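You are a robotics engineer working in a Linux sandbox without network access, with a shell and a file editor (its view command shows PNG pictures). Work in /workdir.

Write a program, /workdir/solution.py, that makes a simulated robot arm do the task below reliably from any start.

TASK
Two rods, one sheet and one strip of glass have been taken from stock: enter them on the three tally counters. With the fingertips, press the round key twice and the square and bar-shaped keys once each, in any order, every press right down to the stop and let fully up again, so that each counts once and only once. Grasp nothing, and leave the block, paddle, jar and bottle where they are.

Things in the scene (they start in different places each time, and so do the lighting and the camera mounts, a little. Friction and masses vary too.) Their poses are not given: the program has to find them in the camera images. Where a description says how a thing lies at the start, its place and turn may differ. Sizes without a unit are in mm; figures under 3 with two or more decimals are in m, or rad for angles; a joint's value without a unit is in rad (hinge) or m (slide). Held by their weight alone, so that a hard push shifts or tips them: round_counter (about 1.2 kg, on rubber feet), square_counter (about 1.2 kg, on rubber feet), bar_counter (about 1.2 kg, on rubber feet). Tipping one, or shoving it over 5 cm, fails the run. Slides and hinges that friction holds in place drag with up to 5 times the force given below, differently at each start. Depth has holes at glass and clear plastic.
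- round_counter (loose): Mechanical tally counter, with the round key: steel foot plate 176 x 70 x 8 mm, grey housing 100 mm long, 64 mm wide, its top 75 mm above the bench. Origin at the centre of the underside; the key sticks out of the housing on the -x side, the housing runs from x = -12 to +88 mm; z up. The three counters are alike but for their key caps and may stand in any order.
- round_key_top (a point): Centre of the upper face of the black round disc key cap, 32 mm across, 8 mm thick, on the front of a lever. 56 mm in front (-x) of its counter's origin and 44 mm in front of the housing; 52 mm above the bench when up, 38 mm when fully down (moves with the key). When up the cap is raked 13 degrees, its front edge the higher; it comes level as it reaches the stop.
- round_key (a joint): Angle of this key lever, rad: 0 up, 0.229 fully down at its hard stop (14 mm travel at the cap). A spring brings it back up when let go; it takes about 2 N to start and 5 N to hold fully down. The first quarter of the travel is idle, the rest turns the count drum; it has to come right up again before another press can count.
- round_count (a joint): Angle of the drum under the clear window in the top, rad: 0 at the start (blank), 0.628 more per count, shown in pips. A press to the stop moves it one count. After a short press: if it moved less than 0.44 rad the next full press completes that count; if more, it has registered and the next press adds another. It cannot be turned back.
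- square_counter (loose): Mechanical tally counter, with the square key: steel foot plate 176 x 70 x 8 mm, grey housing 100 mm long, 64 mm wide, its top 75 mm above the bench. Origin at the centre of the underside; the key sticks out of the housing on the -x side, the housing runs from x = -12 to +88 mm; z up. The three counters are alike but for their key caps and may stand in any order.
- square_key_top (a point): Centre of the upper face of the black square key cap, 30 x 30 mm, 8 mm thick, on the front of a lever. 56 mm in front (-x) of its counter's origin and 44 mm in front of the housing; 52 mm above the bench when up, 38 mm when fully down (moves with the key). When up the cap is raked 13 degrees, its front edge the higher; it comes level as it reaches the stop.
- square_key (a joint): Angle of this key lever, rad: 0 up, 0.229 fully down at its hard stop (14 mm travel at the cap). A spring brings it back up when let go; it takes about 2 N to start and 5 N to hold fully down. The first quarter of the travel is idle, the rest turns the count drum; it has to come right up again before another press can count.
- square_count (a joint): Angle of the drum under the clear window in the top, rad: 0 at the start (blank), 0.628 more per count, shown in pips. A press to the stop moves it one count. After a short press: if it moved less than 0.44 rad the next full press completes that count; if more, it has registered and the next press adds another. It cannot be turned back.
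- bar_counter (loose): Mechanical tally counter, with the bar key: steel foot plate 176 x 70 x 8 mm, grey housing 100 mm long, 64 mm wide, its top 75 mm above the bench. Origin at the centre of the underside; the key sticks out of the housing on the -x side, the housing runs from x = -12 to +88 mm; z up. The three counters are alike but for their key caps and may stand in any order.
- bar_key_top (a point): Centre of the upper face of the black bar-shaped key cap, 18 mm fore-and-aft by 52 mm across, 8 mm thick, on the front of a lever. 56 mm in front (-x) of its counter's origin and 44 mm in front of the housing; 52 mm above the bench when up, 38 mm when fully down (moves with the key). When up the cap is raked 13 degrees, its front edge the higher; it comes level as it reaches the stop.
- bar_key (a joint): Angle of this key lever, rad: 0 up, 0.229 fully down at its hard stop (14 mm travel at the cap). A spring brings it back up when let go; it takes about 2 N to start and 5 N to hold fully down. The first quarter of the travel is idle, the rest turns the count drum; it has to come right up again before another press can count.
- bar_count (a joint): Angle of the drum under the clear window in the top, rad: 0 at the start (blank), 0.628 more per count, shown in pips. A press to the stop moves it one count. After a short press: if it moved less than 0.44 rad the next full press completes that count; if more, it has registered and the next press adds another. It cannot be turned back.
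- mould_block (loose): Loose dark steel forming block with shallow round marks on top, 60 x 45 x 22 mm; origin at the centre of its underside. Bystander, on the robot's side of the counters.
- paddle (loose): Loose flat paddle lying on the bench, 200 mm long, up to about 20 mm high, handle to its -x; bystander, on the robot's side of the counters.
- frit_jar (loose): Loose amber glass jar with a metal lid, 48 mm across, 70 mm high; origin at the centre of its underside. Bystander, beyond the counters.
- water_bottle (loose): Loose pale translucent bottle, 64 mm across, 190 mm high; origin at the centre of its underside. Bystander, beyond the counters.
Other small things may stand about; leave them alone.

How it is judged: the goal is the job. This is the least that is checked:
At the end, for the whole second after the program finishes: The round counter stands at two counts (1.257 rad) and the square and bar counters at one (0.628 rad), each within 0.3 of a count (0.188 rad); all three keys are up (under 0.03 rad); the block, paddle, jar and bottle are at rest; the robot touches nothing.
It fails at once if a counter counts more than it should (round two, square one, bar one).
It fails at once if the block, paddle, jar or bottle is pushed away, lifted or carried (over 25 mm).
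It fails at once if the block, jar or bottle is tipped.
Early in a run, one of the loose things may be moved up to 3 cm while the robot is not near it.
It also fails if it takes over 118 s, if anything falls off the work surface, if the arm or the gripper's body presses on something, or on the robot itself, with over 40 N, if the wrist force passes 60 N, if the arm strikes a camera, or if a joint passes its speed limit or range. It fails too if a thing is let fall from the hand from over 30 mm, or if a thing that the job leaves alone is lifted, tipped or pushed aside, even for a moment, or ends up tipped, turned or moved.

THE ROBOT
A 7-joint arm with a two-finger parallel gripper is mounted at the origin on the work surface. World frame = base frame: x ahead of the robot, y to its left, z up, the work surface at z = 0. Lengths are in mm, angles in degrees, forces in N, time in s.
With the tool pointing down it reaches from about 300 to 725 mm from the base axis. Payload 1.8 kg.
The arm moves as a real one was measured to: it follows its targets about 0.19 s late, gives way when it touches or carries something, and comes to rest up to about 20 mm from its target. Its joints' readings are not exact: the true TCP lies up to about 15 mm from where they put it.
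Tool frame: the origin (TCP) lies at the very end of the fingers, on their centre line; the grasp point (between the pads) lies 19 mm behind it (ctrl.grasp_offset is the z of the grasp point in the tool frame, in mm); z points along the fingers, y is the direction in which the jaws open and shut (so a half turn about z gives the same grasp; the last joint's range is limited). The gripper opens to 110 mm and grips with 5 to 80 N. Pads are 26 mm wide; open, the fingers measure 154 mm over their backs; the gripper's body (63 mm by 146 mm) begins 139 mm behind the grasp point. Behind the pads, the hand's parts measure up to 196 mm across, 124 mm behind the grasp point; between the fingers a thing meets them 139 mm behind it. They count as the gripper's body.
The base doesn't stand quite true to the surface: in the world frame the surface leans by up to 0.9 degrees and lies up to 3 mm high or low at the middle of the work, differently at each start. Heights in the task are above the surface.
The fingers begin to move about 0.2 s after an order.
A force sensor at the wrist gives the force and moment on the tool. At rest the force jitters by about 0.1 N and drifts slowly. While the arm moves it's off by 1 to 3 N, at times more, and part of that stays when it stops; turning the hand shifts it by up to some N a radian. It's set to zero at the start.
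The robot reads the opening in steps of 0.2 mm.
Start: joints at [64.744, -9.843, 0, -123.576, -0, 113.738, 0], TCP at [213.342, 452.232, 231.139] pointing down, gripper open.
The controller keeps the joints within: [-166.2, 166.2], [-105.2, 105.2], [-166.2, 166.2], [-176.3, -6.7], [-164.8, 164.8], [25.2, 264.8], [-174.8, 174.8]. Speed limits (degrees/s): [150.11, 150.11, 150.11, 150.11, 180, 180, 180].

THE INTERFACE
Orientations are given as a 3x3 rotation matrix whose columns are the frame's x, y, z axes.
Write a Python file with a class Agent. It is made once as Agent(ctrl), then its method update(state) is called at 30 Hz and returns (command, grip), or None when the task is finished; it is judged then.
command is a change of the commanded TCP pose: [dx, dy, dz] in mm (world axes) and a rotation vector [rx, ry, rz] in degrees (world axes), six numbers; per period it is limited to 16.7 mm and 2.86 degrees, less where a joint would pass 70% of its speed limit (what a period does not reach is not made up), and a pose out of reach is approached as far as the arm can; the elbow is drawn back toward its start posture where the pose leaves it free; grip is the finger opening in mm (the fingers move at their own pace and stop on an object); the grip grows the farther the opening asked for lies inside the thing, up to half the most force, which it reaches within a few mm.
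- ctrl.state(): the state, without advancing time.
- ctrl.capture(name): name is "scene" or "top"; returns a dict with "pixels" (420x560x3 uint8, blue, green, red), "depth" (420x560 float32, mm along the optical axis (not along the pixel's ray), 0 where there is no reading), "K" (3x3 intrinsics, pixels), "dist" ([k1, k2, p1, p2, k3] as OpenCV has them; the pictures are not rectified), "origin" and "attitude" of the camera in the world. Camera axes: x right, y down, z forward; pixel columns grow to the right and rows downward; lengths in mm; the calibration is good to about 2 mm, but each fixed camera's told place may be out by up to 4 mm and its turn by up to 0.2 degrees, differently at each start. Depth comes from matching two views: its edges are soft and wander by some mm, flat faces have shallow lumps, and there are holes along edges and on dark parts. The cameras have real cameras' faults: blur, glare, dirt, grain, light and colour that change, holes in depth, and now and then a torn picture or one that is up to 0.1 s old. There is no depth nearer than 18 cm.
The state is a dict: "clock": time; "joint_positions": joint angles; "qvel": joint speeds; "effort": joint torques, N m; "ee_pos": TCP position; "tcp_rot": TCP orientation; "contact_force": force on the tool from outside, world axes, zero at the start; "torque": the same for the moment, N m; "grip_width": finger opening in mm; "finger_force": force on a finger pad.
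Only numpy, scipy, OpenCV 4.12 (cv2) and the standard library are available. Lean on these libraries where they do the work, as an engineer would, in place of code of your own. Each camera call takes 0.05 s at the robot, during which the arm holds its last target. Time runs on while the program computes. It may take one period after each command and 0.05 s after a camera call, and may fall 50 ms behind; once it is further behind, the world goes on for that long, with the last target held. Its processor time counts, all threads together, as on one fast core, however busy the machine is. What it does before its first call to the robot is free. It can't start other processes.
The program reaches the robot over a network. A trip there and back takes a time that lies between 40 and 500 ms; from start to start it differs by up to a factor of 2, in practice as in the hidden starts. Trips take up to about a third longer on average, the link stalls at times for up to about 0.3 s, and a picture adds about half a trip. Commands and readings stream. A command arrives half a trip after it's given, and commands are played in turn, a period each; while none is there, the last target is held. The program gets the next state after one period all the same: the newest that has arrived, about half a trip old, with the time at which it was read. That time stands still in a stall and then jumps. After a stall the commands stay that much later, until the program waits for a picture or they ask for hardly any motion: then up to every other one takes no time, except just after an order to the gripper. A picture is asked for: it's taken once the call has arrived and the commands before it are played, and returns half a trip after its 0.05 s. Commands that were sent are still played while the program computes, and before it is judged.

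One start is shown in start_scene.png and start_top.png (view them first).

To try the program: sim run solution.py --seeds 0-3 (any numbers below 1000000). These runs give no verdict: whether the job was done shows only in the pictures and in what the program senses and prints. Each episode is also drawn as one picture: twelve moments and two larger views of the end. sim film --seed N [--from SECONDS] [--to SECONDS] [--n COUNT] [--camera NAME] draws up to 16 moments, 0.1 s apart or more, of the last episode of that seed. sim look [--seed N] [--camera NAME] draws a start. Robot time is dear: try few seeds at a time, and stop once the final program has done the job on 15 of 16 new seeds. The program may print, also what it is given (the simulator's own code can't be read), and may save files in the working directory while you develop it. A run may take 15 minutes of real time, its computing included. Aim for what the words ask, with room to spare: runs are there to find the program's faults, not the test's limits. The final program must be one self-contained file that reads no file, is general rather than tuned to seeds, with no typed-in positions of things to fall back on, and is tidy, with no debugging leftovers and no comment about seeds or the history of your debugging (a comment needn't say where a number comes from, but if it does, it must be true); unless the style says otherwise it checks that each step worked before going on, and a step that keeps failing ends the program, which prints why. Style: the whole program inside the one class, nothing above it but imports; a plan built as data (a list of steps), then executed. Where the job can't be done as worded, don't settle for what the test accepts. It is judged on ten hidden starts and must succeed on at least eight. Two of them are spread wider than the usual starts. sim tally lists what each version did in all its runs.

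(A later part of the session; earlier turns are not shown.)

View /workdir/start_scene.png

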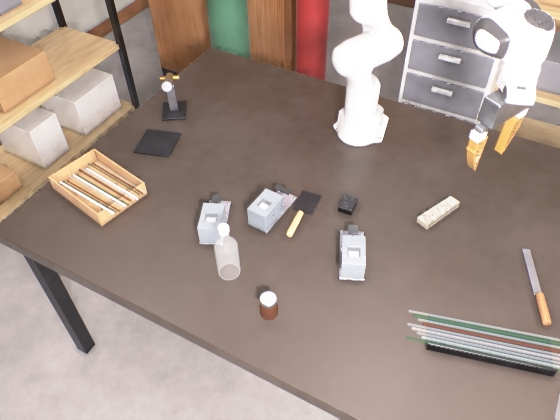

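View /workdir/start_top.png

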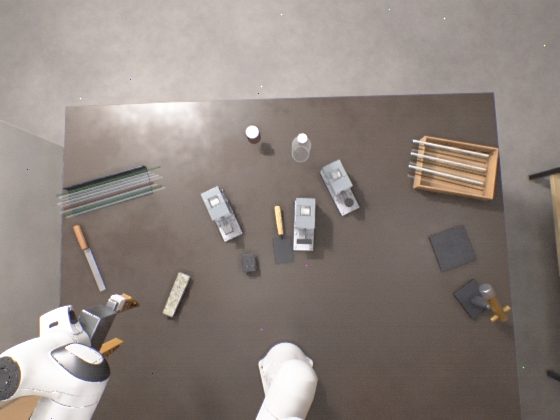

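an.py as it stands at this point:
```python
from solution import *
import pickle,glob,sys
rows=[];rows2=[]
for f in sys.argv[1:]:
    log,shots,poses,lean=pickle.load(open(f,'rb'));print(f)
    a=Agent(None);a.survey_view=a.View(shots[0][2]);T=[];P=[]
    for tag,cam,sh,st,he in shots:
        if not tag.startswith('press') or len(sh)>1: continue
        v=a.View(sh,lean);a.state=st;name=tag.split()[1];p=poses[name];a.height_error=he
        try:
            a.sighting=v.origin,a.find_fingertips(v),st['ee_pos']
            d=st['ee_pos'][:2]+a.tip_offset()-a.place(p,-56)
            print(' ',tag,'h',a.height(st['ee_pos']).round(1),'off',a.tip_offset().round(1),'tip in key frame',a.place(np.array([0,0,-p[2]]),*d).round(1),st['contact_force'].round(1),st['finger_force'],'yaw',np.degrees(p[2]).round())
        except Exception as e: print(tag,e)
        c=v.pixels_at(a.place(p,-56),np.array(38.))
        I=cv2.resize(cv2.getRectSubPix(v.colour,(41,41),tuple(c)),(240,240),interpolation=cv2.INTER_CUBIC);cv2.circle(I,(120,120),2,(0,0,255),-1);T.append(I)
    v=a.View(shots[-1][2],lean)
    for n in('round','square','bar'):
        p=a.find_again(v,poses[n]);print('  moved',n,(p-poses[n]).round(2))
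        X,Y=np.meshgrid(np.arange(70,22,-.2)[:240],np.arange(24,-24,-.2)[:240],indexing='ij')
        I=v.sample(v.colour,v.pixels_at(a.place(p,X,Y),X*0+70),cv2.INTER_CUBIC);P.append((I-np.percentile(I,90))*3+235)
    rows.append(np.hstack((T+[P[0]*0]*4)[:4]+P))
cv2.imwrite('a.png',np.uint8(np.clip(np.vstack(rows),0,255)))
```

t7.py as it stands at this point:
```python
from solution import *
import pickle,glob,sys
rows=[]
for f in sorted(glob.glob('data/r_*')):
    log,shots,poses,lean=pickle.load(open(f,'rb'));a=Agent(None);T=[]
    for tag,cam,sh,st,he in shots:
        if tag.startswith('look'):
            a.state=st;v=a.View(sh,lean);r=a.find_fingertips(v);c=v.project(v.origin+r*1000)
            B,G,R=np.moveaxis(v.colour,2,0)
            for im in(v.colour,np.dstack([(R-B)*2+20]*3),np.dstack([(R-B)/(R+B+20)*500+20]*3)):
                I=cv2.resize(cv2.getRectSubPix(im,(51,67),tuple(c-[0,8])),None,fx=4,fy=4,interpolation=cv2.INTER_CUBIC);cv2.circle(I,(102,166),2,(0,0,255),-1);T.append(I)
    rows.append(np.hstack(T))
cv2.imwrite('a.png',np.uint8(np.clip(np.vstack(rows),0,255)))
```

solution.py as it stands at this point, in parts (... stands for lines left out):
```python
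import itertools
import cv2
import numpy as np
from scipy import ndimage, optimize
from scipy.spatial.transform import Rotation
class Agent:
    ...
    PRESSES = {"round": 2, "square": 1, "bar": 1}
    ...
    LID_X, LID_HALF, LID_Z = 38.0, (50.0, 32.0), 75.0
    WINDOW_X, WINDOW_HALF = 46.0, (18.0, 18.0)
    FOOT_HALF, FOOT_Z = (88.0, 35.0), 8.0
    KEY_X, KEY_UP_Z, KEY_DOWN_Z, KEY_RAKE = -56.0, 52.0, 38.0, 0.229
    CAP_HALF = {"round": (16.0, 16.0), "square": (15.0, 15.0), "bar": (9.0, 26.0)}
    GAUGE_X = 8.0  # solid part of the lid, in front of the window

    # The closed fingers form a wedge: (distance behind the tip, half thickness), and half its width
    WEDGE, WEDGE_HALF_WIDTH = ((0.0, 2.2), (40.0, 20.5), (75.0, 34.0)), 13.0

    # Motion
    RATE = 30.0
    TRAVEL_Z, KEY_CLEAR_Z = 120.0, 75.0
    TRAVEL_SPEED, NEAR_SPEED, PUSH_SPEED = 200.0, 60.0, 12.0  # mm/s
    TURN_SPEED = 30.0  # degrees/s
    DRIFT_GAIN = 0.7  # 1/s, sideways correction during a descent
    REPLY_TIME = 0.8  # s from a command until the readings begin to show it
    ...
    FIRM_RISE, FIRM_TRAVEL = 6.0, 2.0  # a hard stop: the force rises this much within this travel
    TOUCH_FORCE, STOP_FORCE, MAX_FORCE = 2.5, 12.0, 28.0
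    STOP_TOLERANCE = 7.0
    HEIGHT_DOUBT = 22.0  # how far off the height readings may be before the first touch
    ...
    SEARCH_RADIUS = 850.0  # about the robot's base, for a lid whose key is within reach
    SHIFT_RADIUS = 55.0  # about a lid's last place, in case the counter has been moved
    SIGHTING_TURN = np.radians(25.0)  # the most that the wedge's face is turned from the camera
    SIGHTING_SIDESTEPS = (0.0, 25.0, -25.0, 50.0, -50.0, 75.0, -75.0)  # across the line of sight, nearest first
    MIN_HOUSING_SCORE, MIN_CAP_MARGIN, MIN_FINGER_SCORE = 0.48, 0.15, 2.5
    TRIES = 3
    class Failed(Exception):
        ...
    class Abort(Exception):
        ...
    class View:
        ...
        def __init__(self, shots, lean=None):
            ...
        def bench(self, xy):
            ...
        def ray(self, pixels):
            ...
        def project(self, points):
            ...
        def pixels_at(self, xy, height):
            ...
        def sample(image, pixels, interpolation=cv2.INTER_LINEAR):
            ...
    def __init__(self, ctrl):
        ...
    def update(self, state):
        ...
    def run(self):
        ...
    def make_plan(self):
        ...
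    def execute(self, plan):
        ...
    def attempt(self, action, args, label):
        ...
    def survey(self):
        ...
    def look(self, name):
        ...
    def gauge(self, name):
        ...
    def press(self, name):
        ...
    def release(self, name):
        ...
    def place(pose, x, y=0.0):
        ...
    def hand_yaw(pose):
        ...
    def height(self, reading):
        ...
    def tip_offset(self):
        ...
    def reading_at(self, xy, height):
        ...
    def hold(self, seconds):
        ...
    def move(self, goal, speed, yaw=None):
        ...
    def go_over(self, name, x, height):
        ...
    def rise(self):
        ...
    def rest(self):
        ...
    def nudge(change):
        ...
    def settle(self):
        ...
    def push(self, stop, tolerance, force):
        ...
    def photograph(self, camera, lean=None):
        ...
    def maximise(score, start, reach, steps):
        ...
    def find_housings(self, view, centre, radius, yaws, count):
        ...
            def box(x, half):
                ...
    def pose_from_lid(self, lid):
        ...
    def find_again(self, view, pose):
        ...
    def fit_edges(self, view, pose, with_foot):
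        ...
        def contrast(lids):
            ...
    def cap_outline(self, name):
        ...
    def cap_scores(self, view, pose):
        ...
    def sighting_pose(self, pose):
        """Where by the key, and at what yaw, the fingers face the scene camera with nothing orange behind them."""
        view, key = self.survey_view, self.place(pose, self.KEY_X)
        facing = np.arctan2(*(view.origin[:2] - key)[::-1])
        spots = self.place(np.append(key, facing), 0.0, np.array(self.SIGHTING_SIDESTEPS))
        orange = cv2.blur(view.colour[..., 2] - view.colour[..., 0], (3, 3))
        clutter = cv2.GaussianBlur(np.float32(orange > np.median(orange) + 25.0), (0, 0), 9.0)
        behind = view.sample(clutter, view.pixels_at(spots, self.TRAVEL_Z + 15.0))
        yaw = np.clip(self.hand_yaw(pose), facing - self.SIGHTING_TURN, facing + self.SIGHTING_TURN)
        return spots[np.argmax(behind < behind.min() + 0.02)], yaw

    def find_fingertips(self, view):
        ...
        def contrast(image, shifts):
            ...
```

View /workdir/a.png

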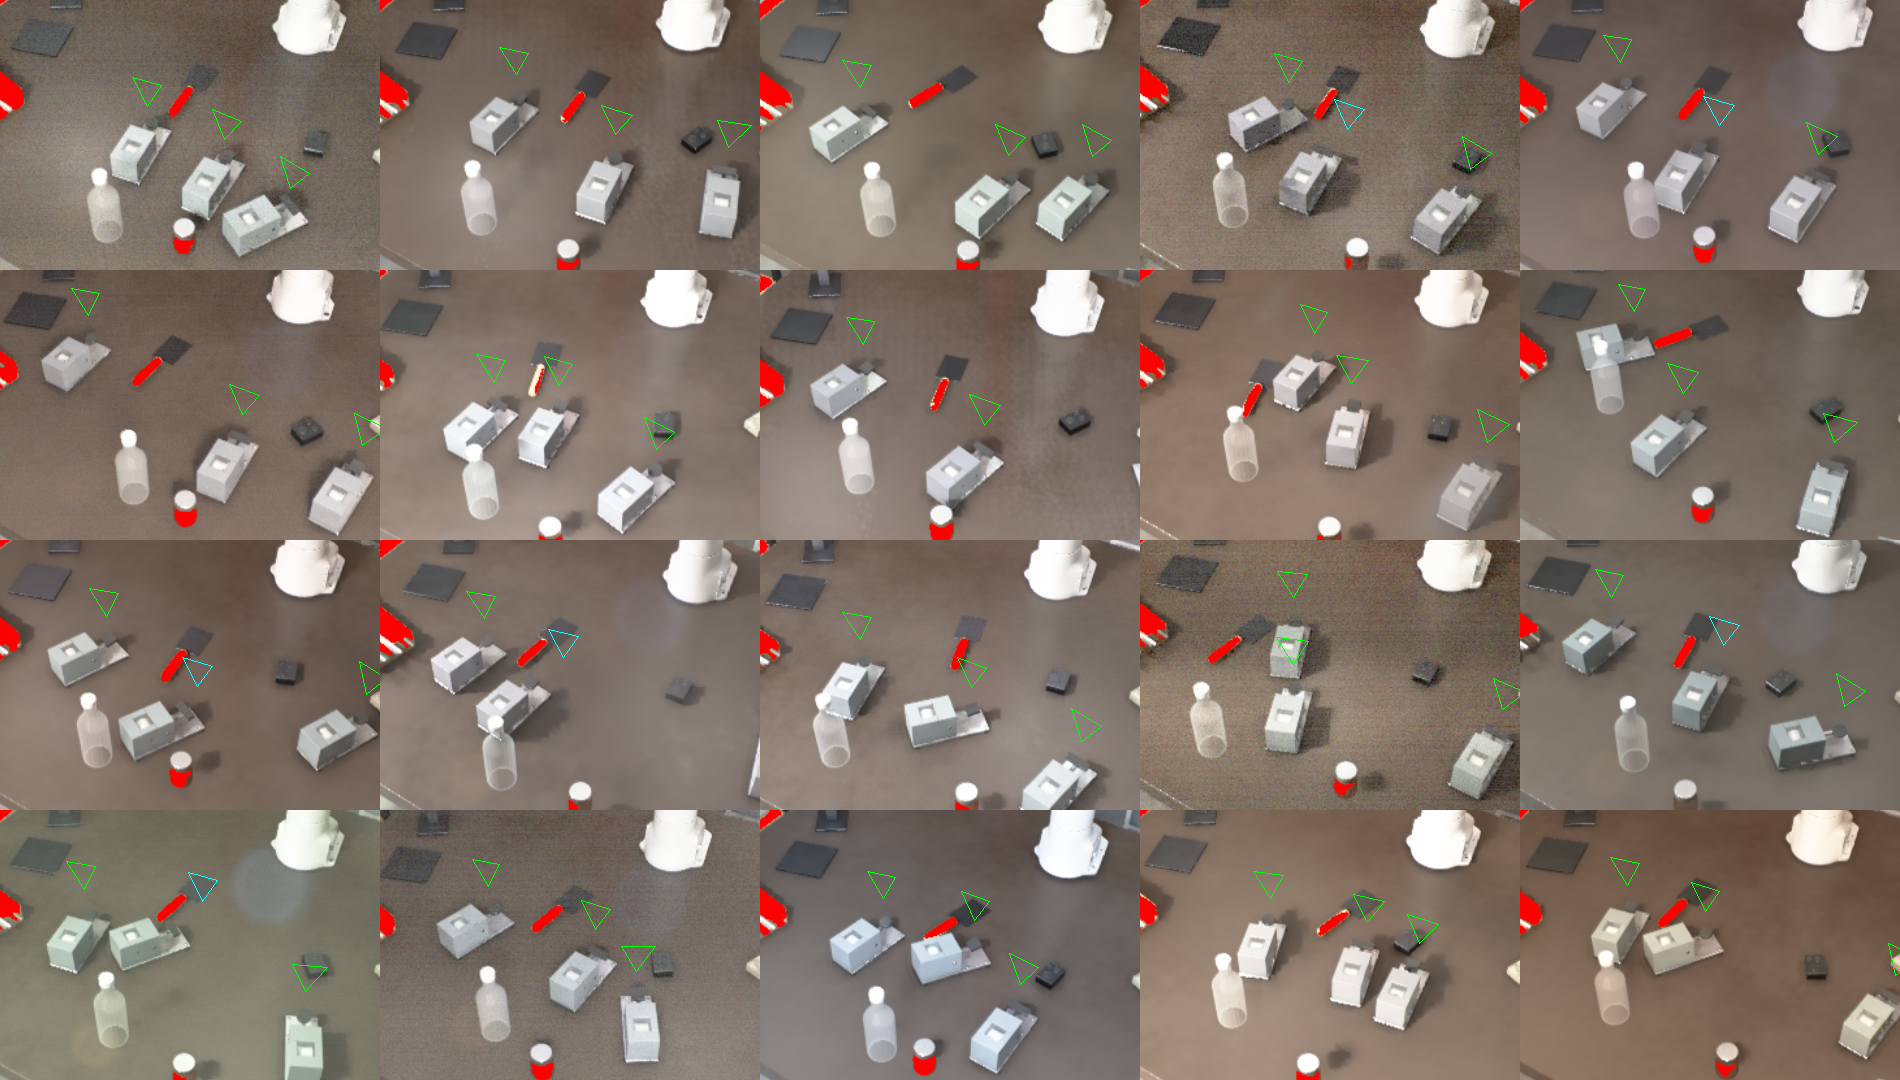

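```bash
cd /workdir; sed -i 's/behind.min() + 0.02/behind.min() + 0.01/' solution.py; mv data/r_* old/; cat solution.py wrap.txt > dev.py; sim run dev.py --seeds 215,13 | grep -v release; python3 an.py data/r_*; cp a.png b.png; python3 t7.py; python3 -c "
import cv2,numpy as np
a,b=cv2.imread('a.png'),cv2.imread('b.png');cv2.imwrite('a.png',np.vstack([a,np.pad(b,((0,0),(0,a.shape[1]-b.shape[1]),(0,0)))]))"
```

View /workdir/a.png

```text
seed 215: ran (84.59 s, 1.27 s of it while the program computed)
  peaks (forces smoothed over 0.04 s; joint_speed as a share of its limit): {'wrist_N': 18.32, 'joint_speed': 0.35}
  printed:
      0.0 s  survey: square (590, -303), round (599, 278), bar (518, -150); caps told apart by a margin of 1.05
      9.1 s  look round: key [3.5 6.1] mm from where it was last seen, fingertips [ 1.8 12.4] mm off
     16.9 s  gauge round: the height reads 6.5 mm high, fingertips [-3.7 10.8] mm off
     28.3 s  press round: on the stop with 14.1 N, 13.6 mm down under load, -1.8 mm from the expected height
     40.3 s  press round: on the stop with 14.0 N, 14.2 mm down under load, +0.0 mm from the expected height
     47.7 s  look bar: key [5.3 7.5] mm from where it was last seen, fingertips [ 2.2 18.8] mm off
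     59.8 s  press bar: on the stop with 12.3 N, 12.3 mm down under load, -1.1 mm from the expected height
     66.5 s  look square: key [4.9 8.1] mm from where it was last seen, fingertips [ 6.7 23.5] mm off
     76.2 s  press square: on the stop with 12.0 N, 13.3 mm down under load, +0.9 mm from the expected height
    finished at 80.1 21961
seed 13: ran (88.82 s, 1.4 s of it while the program computed)
  peaks (forces smoothed over 0.04 s; joint_speed as a share of its limit): {'wrist_N': 19.83, 'joint_speed': 0.38}
  printed:
      0.0 s  survey: bar (633, 293), square (598, 3), round (604, -245); caps told apart by a margin of 0.69
      9.8 s  look bar: key [-2.4 -2.9] mm from where it was last seen, fingertips [-2.3  4.8] mm off
     18.0 s  gauge bar: the height reads 6.8 mm high, fingertips [-7.8  3.5] mm off
     30.0 s  press bar: on the stop with 14.1 N, 12.5 mm down under load, -1.8 mm from the expected height
     36.9 s  look square: key [-2.4 -1.6] mm from where it was last seen, fingertips [-5.9  7.4] mm off
     50.1 s  press square: on the stop with 14.1 N, 12.7 mm down under load, -0.5 mm from the expected height
     57.5 s  look round: key [-2.7 -1.3] mm from where it was last seen, fingertips [-0.8 12.9] mm off
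     67.8 s  press round: on the stop with 12.3 N, 13.5 mm down under load, -0.0 mm from the expected height
     79.6 s  press round: on the stop with 12.1 N, 13.5 mm down under load, +0.1 mm from the expected height
    finished at 83.6 21962
seed 13 drawn, picture: /workdir/pics/film_45_13.png
seed 215 drawn, picture: /workdir/pics/film_45_215.png
2 run
data/r_21961.pkl
  press round h 37.6 off [-3.2 10.9] tip in key frame [-3.8 -0. ] [-4.8 -1.9 17.1] 8.51903787406627 yaw 26.0
  press round h 37.6 off [-3.1 10.9] tip in key frame [-2.3  0. ] [-4.5 -2.  17.9] 8.757254042120621 yaw 26.0
  press bar h 37.5 off [-8.7  9.5] tip in key frame [ -4.7 -13.6] [-4.7  1.3 16.7] 8.205256408182322 yaw 328.0
  press square h 37.5 off [ 2.4 19.2] tip in key frame [-5.7 -3.1] [-3.7  2.2 16.4] 8.15049513214035 yaw 10.0
  moved round [0. 0. 0.]
  moved square [0. 0. 0.]
  moved bar [0.05 0.01 0.  ]
data/r_21962.pkl
  press bar h 37.5 off [-7.3  3.4] tip in key frame [-3.7 -2.3] [-4.3 -1.9 18.1] 9.000849138503213 yaw 348.0
  press square h 37.5 off [-11.4   2.5] tip in key frame [-0.7 -5.9] [-5.3  0.5 19.2] 9.448307584680151 yaw 316.0
  press round h 37.4 off [-2.8 10. ] tip in key frame [-2.8 -1.7] [-4.2  2.1 17.5] 8.666794573509833 yaw 9.0
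  press round h 37.5 off [-3.   9.8] tip in key frame [-3.7 -2.6] [-3.9  2.  15.8] 7.843611080024857 yaw 9.0
  moved round [ 0. -0.  0.]
  moved square [-0.11  0.22  0.  ]
  moved bar [0. 0. 0.]
```

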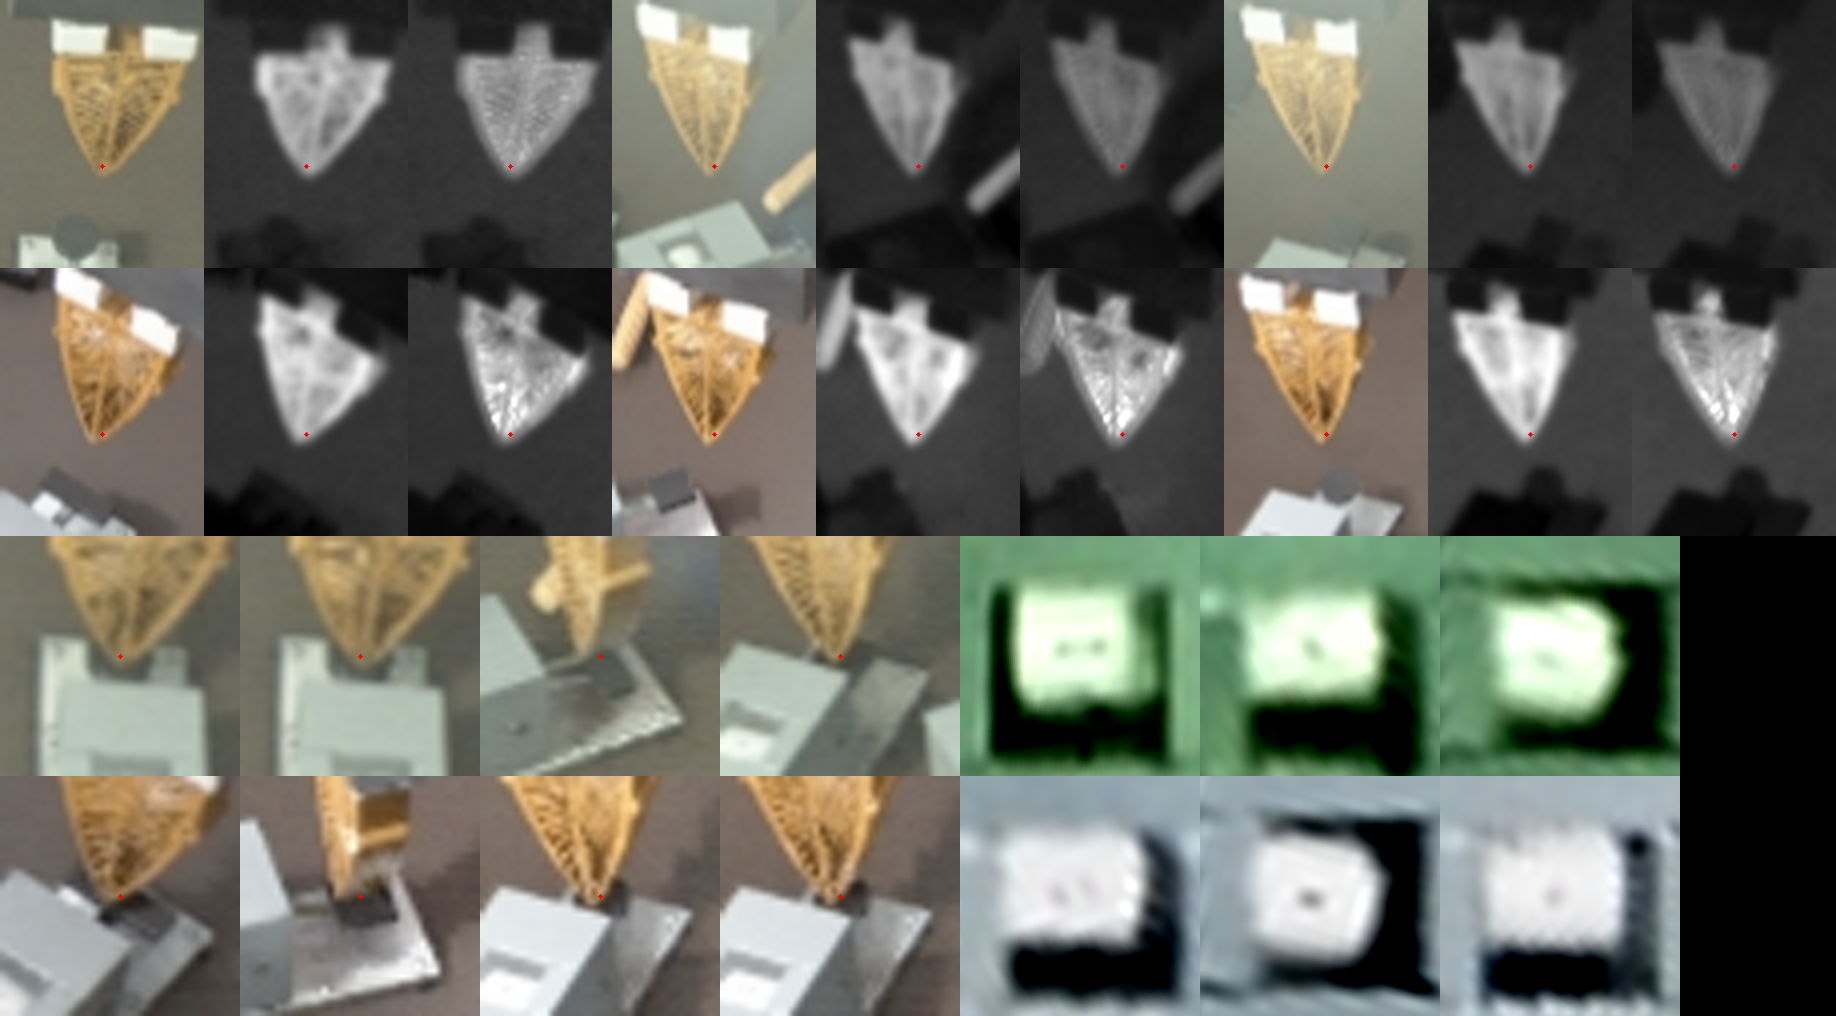

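```bash
cd /workdir; cat solution.py > cal.py; cat >> cal.py <<'E'

import pickle, os
Base=Agent
class Agent(Base):
    def run(s):
        s.target = np.array(s.state["ee_pos"], float); s.rotation = Rotation.from_matrix(s.state["tcp_rot"])
        yield from s.survey()
        spot,_=s.sighting_pose(np.array([500.,130,0]));f=np.arctan2(*(s.survey_view.origin[:2]-spot)[::-1]);out=[]
        for d,z in((50,120),(25,120),(0,120),(-25,120),(-50,120),(-75,120),(-95,120),(0,160),(0,120)):
            yield from s.move(s.reading_at(spot,z),200,f+np.radians(d))
            yield from s.rest()
            out.append((d,[s.ctrl.capture('scene') for _ in range(2)],s.ctrl.state()))
        pickle.dump((out,s.survey_view.lean),open('data/c_%d.pkl'%os.getpid(),'wb'));print(os.getpid())
E
sim run cal.py --seeds 215,13,102 | grep -v peaks
cat > t12.py <<'E'
from solution import *
import pickle,glob
a=Agent(None);rows=[]
for f in sorted(glob.glob('data/c_*')):
    out,lean=pickle.load(open(f,'rb'));print(f);T=[]
    for d,sh,st in out:
        v=a.View(sh,lean);a.state=st;r=a.find_fingertips(v);a.sighting=v.origin,r,st['ee_pos'];a.height_error=5
        fa=np.arctan2(*(v.origin[:2]-st['ee_pos'][:2])[::-1])
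        print(d,'toward camera, across',a.place(np.array([0,0,-fa]),*a.tip_offset()).round(1),st['ee_pos'].round(1),st['tcp_rot'][:2,2].round(3))
        c=v.project(st['ee_pos']);s=v.project(v.origin+1000*r)-c
        I=cv2.resize(cv2.getRectSubPix(v.colour,(26,38),tuple(c+s-[0,10])),None,fx=8,fy=8,interpolation=cv2.INTER_CUBIC)
        w=np.array([(sx*13,sy*h,-b) for b,h in a.WEDGE for sx in(-1,1) for sy in(-1,1)])
        q=v.project(st['ee_pos']+w@st['tcp_rot'].T)-c+[13,29]
        cv2.polylines(I,[np.int32(cv2.convexHull(np.float32(q))*8)],True,(255,0,0));T.append(I)
    rows.append(np.hstack(T))
cv2.imwrite('a.png',np.uint8(np.clip(np.vstack(rows),0,255)))
E
python3 t12.py
```

View /workdir/a.png

```text
seed 215: ran (36.95 s, 0.88 s of it while the program computed)
  printed:
    25298
seed 13: ran (40.09 s, 0.88 s of it while the program computed)
  printed:
    25296
seed 102: ran (34.88 s, 0.88 s of it while the program computed)
  printed:
    25299
seed 13 drawn, picture: /workdir/pics/film_48_13.png
seed 102 drawn, picture: /workdir/pics/film_48_102.png
seed 215 drawn, picture: /workdir/pics/film_48_215.png
3 run
data/c_25296.pkl
50 toward camera, across [-8.   5.8] [435.9 126.6 120.9] [-0.009 -0.01 ]
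25 toward camera, across [-4.3  5.2] [436.3 125.8 121. ] [-0.008 -0.009]
0 toward camera, across [-4.7  5.9] [436.5 125.5 121.1] [-0.008 -0.011]
-25 toward camera, across [-3.4  6.3] [436.4 125.2 120.9] [-0.007 -0.014]
-50 toward camera, across [-12.2   3.8] [436.3 125.1 120.6] [-0.007 -0.016]
-75 toward camera, across [-11.9   4.9] [436.1 124.9 120.2] [-0.008 -0.017]
-95 toward camera, across [-10.1   4.2] [436.  124.8 119.9] [-0.009 -0.018]
0 toward camera, across [-3.7  6.2] [446.6 132.8 153.6] [0.009 0.006]
0 toward camera, across [-4.9  6. ] [438.5 129.7 118.8] [-0.015 -0.006]
data/c_25298.pkl
50 toward camera, across [-0.4 12.5] [435.9 126.7 119.8] [-0.008 -0.009]
25 toward camera, across [ 3.2 11.3] [436.2 125.9 120. ] [-0.008 -0.009]
0 toward camera, across [ 3.1 11.7] [436.4 125.5 120. ] [-0.008 -0.011]
-25 toward camera, across [ 4.1 11.6] [436.4 125.2 119.9] [-0.007 -0.014]
-50 toward camera, across [-4.3  9.7] [436.4 125.1 119.6] [-0.007 -0.016]
-75 toward camera, across [-7.8 11.3] [436.2 125.  119.2] [-0.008 -0.017]
-95 toward camera, across [-2.1 10.8] [436.  124.9 118.9] [-0.008 -0.018]
0 toward camera, across [ 4.  11.7] [446.6 132.7 152.5] [0.009 0.006]
0 toward camera, across [ 3.1 12. ] [438.5 129.6 117.7] [-0.015 -0.006]
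data/c_25299.pkl
50 toward camera, across [-10.5   6.8] [435.9 126.7 121.7] [-0.008 -0.009]
25 toward camera, across [-5.8  6. ] [436.2 125.8 121.8] [-0.008 -0.009]
0 toward camera, across [-6.1  6.4] [436.4 125.4 121.8] [-0.008 -0.011]
-25 toward camera, across [-6.1  6.5] [436.4 125.2 121.7] [-0.007 -0.014]
-50 toward camera, across [-11.3   5.4] [436.3 125.  121.4] [-0.007 -0.016]
-75 toward camera, across [-12.3   6.2] [436.1 124.9 121. ] [-0.008 -0.017]
-95 toward camera, across [-11.2   5.2] [436.  124.9 120.7] [-0.009 -0.018]
0 toward camera, across [-5.3  6.5] [446.6 132.8 154.3] [0.009 0.006]
0 toward camera, across [-6.2  6.6] [438.4 129.8 119.5] [-0.015 -0.006]
```

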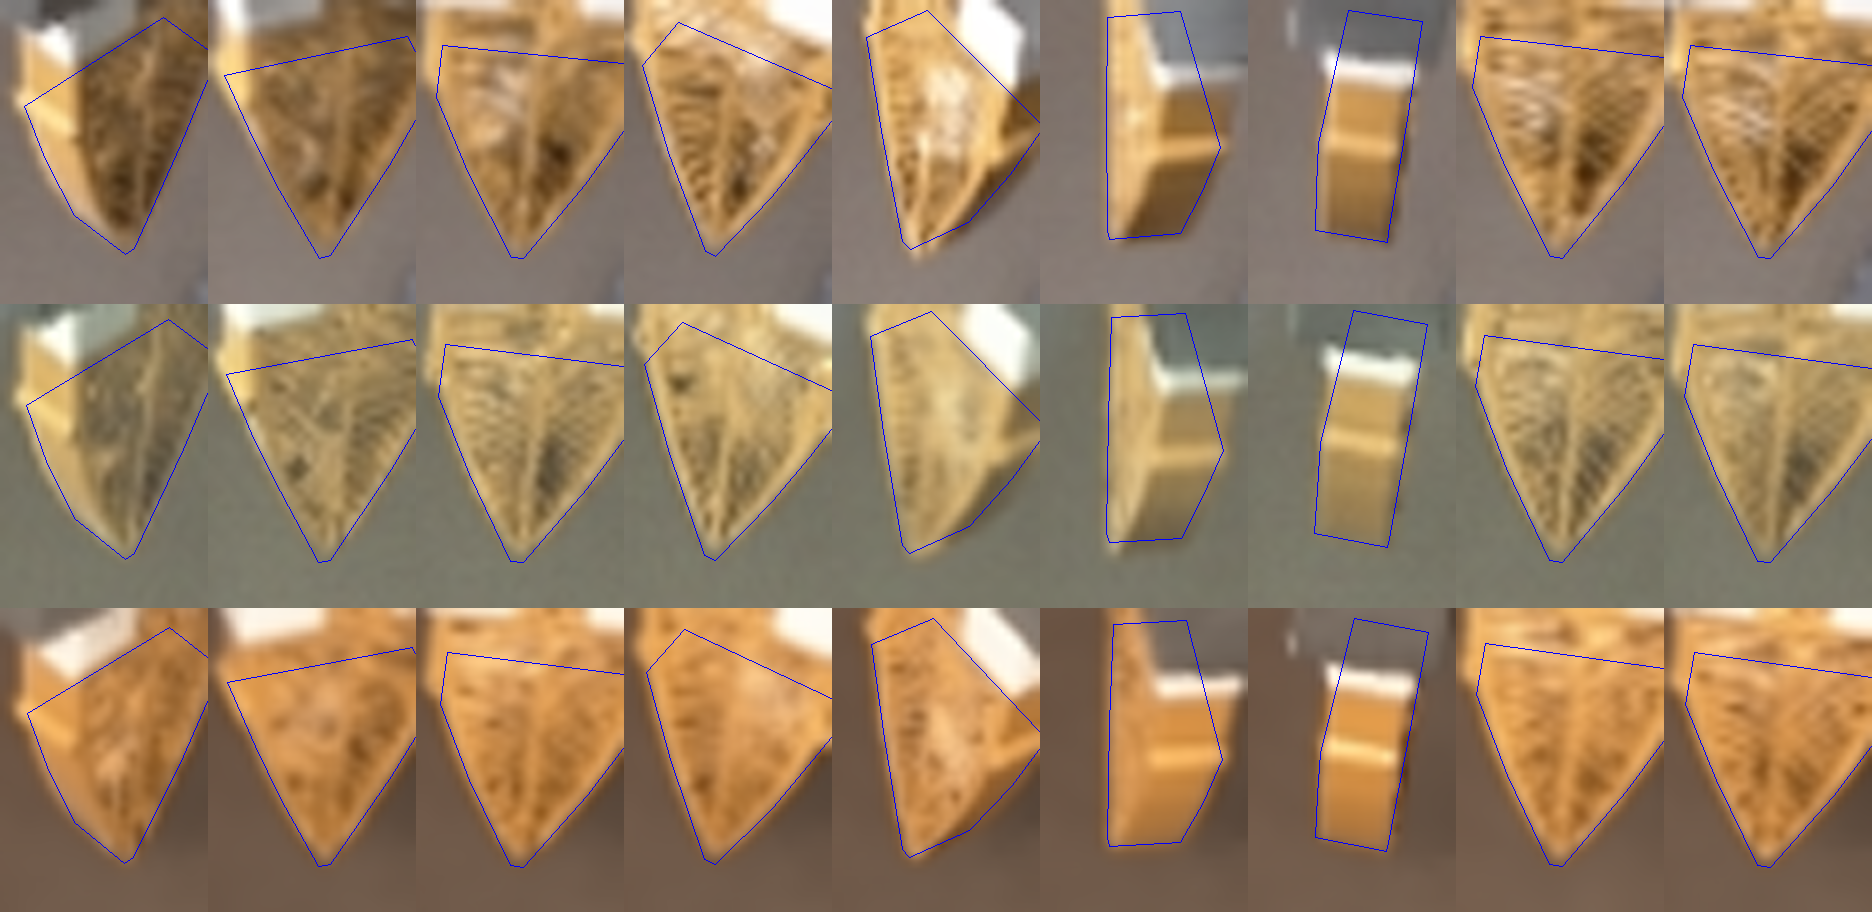

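```bash
cd /workdir; cat > t13.py <<'E'
from solution import *
import pickle,glob
a=Agent(None);D=[]
for f in sorted(glob.glob('data/c_*')):
    out,lean=pickle.load(open(f,'rb'));D.append([(d,a.View(sh,lean),st) for d,sh,st in out[:7]])
H=[0,15,40,75]
def score(w,hw,v,st,shift):
    wedge=np.array([(sx*hw,sy*h,-b) for b,h in zip(H,w) for sx in(-1,1) for sy in(-1,1)])
    c=v.project(st['ee_pos']+wedge@st['tcp_rot'].T)+shift;hull=cv2.convexHull(np.float32(c),returnPoints=False).ravel();S=L=0
    o=v.o
    for i,j in zip(hull,np.roll(hull,-1)):
        if max(wedge[i,2],wedge[j,2])>-75:
            al=c[j]-c[i];l=np.linalg.norm(al);n=al[::-1]*[1,-1]/l;p=c[i]+np.outer((np.arange(12)+.5)/12,al)
            g=lambda q:ndimage.map_coordinates(o,q.T[::-1],order=1)
            s=g(p-1.2*n)-g(p+1.2*n);S+=l*(np.sign(s)*np.sqrt(abs(s))).mean();L+=l
    return S/L
s0=[]
for R in D:
    for d,v,st in R: v.o=v.colour[...,2]-v.colour[...,0]
    d,v,st=R[-1];a.state=st;s0+=list(v.project(v.origin+1000*a.find_fingertips(v))-v.project(st['ee_pos']))
f=lambda x:-np.mean([score(x[:4],x[4],v,st,x[5+2*k:7+2*k]) for k,R in enumerate(D) for d,v,st in R])
r=optimize.minimize(f,np.r_[4,11,22,35,13,s0],method='Powell');print(r.x.round(1),np.round(s0,1),r.fun)
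for W in(tuple(zip(H,r.x[:4].round(1))),((0,4.),(40,22.5),(75,35.)),((0,4.5),(40,22.5),(75,35.5))):
    a.WEDGE=W;print(W)
    for R in D:
        o=[]
        for d,v,st in R:
            a.state=st;a.sighting=v.origin,a.find_fingertips(v),st['ee_pos'];a.height_error=5
            fa=np.arctan2(*(v.origin[:2]-st['ee_pos'][:2])[::-1]);o.append(a.place(np.array([0,0,-fa]),*a.tip_offset()))
        print(np.round(o,1).T.tolist())
E
python3 t13.py
```

```text
[ 2.  12.7 24.1 36.1 12.5  2.  -1.1  3.9  1.1  2.3 -1.4] [ 1.6 -1.1  3.7  1.2  2.  -1.3] -6.761105438245773
((0, np.float64(2.0)), (15, np.float64(12.7)), (40, np.float64(24.1)), (75, np.float64(36.1)))
[[-11.0, -10.2, -10.5, -9.5, -16.1, -13.6, -9.8], [5.6, 5.3, 5.7, 6.0, 4.3, 5.4, 4.4]]
[[-3.2, -3.1, -2.6, -2.4, -6.5, -10.6, -2.4], [12.6, 11.4, 11.5, 11.5, 10.7, 11.6, 10.8]]
[[-13.6, -11.0, -10.6, -10.6, -14.2, -13.8, -10.6], [6.5, 6.1, 6.4, 6.4, 6.2, 6.0, 5.0]]
((0, 4.0), (40, 22.5), (75, 35.0))
[[-11.4, -7.8, -7.9, -7.2, -15.3, -14.4, -11.6], [5.8, 5.1, 5.8, 6.2, 3.9, 5.1, 4.4]]
[[-3.2, -0.3, -0.0, 0.3, -6.9, -10.5, -3.9], [12.7, 11.3, 11.6, 11.6, 10.0, 11.4, 10.8]]
[[-13.6, -9.2, -8.8, -9.3, -14.1, -14.5, -13.0], [6.8, 5.9, 6.4, 6.6, 5.6, 6.2, 5.2]]
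((0, 4.5), (40, 22.5), (75, 35.5))
[[-12.3, -8.3, -8.6, -7.9, -16.1, -15.0, -12.5], [5.9, 5.1, 5.9, 6.2, 3.9, 5.0, 4.3]]
[[-3.7, -0.8, -0.7, -0.1, -7.6, -11.3, -4.9], [12.6, 11.3, 11.6, 11.6, 9.9, 11.3, 10.8]]
[[-13.8, -9.7, -9.7, -9.6, -14.5, -15.3, -12.9], [6.7, 5.9, 6.4, 6.6, 5.7, 6.1, 5.0]]
```

```bash
cd /workdir; python3 - <<'E'
s=open('solution.py').read()
a="((0.0, 2.2), (40.0, 20.5), (75.0, 34.0)), 13.0";assert a in s
s=s.replace(a,"((0.0, 2.0), (15.0, 12.7), (40.0, 24.1), (75.0, 36.1)), 13.0")
s=s.replace("# The closed fingers form a wedge: (distance","# The closed fingers' wedge as it shows in pictures: (distance")
open('solution.py','w').write(s)
E
mv data/r_* old/; cat solution.py wrap.txt > dev.py; sim run dev.py --seeds 215,13 | grep -v release; python3 an.py data/r_*
```

View /workdir/a.png

```text
seed 215: ran (85.03 s, 1.32 s of it while the program computed)
  peaks (forces smoothed over 0.04 s; joint_speed as a share of its limit): {'wrist_N': 18.81, 'joint_speed': 0.35}
  printed:
      0.0 s  survey: square (590, -303), round (599, 278), bar (518, -150); caps told apart by a margin of 1.05
      9.1 s  look round: key [3.5 6.1] mm from where it was last seen, fingertips [-3.2 10.7] mm off
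     16.9 s  gauge round: the height reads 6.6 mm high, fingertips [-8.9  9.1] mm off
     28.4 s  press round: on the stop with 14.5 N, 13.1 mm down under load, -1.7 mm from the expected height
     40.5 s  press round: on the stop with 14.4 N, 13.6 mm down under load, -0.0 mm from the expected height
     48.0 s  look bar: key [5.3 7.5] mm from where it was last seen, fingertips [-2.2 15.6] mm off
     60.1 s  press bar: on the stop with 12.0 N, 12.1 mm down under load, -1.2 mm from the expected height
     66.7 s  look square: key [5.2 7.5] mm from where it was last seen, fingertips [ 1.7 18.9] mm off
     76.5 s  press square: on the stop with 12.2 N, 13.1 mm down under load, +1.0 mm from the expected height
    finished at 80.5 30407
seed 13: ran (91.37 s, 1.38 s of it while the program computed)
  peaks (forces smoothed over 0.04 s; joint_speed as a share of its limit): {'wrist_N': 19.11, 'joint_speed': 0.39}
  printed:
      0.0 s  survey: bar (633, 293), square (598, 3), round (604, -245); caps told apart by a margin of 0.69
      9.8 s  look bar: key [-2.4 -2.9] mm from where it was last seen, fingertips [-6.9  3.5] mm off
     18.1 s  gauge bar: the height reads 6.8 mm high, fingertips [-12.4   2.2] mm off
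     30.0 s  press bar: on the stop with 14.3 N, 12.6 mm down under load, -1.8 mm from the expected height
     36.9 s  look square: key [-2.6 -1.8] mm from where it was last seen, fingertips [-10.4   4.7] mm off
     51.4 s  press square: on the stop with 14.1 N, 12.3 mm down under load, -0.5 mm from the expected height
     58.7 s  look round: key [-2.7 -1.3] mm from where it was last seen, fingertips [-5.5  8.3] mm off
     70.3 s  press round: on the stop with 12.0 N, 12.9 mm down under load, +0.1 mm from the expected height
     82.2 s  press round: on the stop with 12.1 N, 12.8 mm down under load, +0.0 mm from the expected height
    finished at 86.2 30409
seed 13 drawn, picture: /workdir/pics/film_50_13.png
seed 215 drawn, picture: /workdir/pics/film_50_215.png
2 run
data/r_30407.pkl
  press round h 37.6 off [-8.1  9.2] tip in key frame [-2.9 -0.1] [-4.5 -1.9 17.4] 8.693392283657886 yaw 26.0
  press round h 37.6 off [-8.   9.1] tip in key frame [-1.6 -0.2] [-4.6 -2.1 18.1] 9.017620541191604 yaw 26.0
  press bar h 37.6 off [-13.3   6.5] tip in key frame [ -5.  -13.5] [-4.4  1.1 16.1] 7.961358860266046 yaw 328.0
  press square h 37.5 off [-1.9 15.9] tip in key frame [-4.7 -2.1] [-3.7  2.  16.7] 8.203943498956505 yaw 10.0
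  moved round [0. 0. 0.]
  moved square [-0.11  0.11  0.  ]
  moved bar [ 0.05 -0.1   0.  ]
data/r_30409.pkl
  press bar h 37.5 off [-11.9   2.2] tip in key frame [-3.7 -2.4] [-4.3 -1.8 18.4] 9.085158904563286 yaw 348.0
  press square h 37.6 off [-23.1  -4.9] tip in key frame [ -2.1 -13.9] [-5.2  0.6 18. ] 9.008802696625935 yaw 316.0
  press round h 37.4 off [-7.1  6.1] tip in key frame [-4.  -0.6] [-4.4  2.2 17.6] 8.619547937560128 yaw 9.0
  press round h 37.5 off [-7.6  5.9] tip in key frame [-3.2 -2.2] [-3.7  2.1 16.2] 7.931256297742948 yaw 9.0
  moved round [ 0.24 -0.24  0.  ]
  moved square [-0.11  0.11  0.  ]
  moved bar [ 0.    0.12 -0.  ]
```

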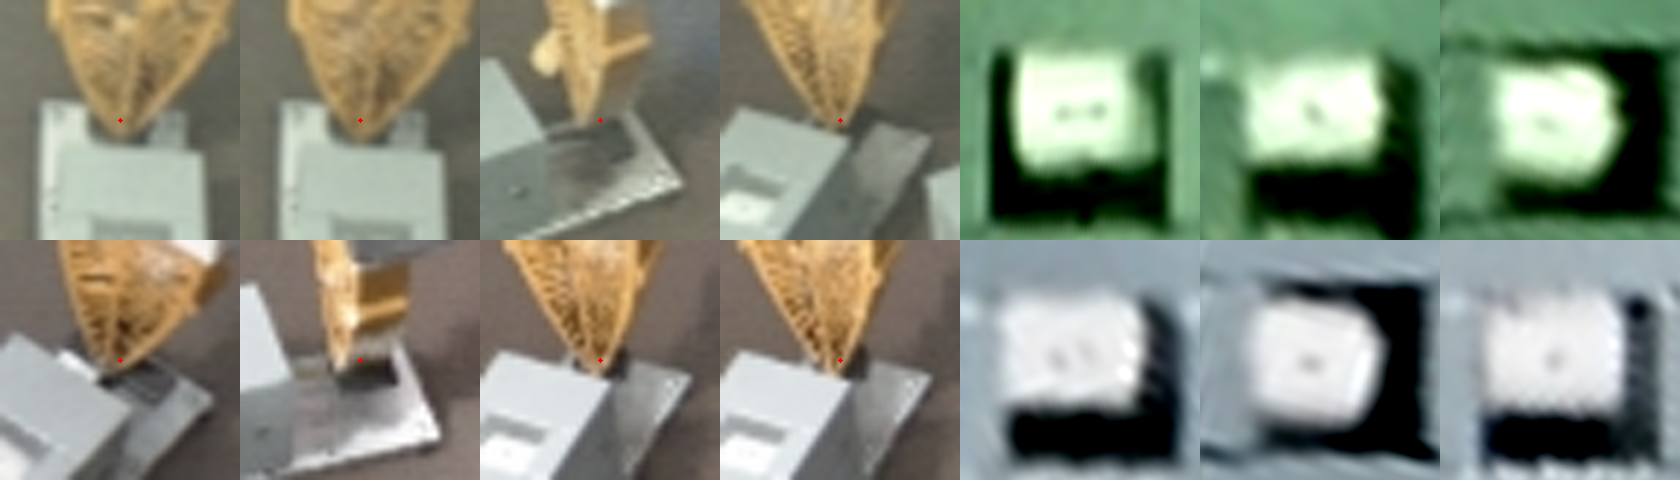

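```bash
cd /workdir; cat > t14.py <<'E'
from solution import *
import pickle,glob
T=[]
for f,name in zip(sorted(glob.glob('data/r_*')),('bar','square')):
    log,shots,poses,lean=pickle.load(open(f,'rb'));a=Agent(None)
    for tag,cam,sh,st,he in shots:
        if tag=='press '+name:
            v=a.View(sh,lean);p=poses[name];c=v.pixels_at(a.place(p,-56),np.array(38.))
            I=cv2.resize(cv2.getRectSubPix(v.colour,(31,31),tuple(c)),None,fx=24,fy=24,interpolation=cv2.INTER_CUBIC)*1.2
            P=lambda x,y:np.int32((v.pixels_at(a.place(p,-56+np.array(x,float),np.array(y,float)),np.full(len(x),38.))-c+15.5)*24)
            A,B=a.CAP_HALF[name];cv2.polylines(I,[P([-A,A,A,-A],[-B,-B,B,B])],True,(255,255,0));cv2.polylines(I,[P([-13,13],[0,0])],False,(0,0,255),2);cv2.polylines(I,[P([-13,13],[-10,-10])],False,(255,0,0),1);T.append(I)
cv2.imwrite('a.png',np.uint8(np.clip(np.hstack(T),0,255)))
E
python3 t14.py
```

View /workdir/a.png

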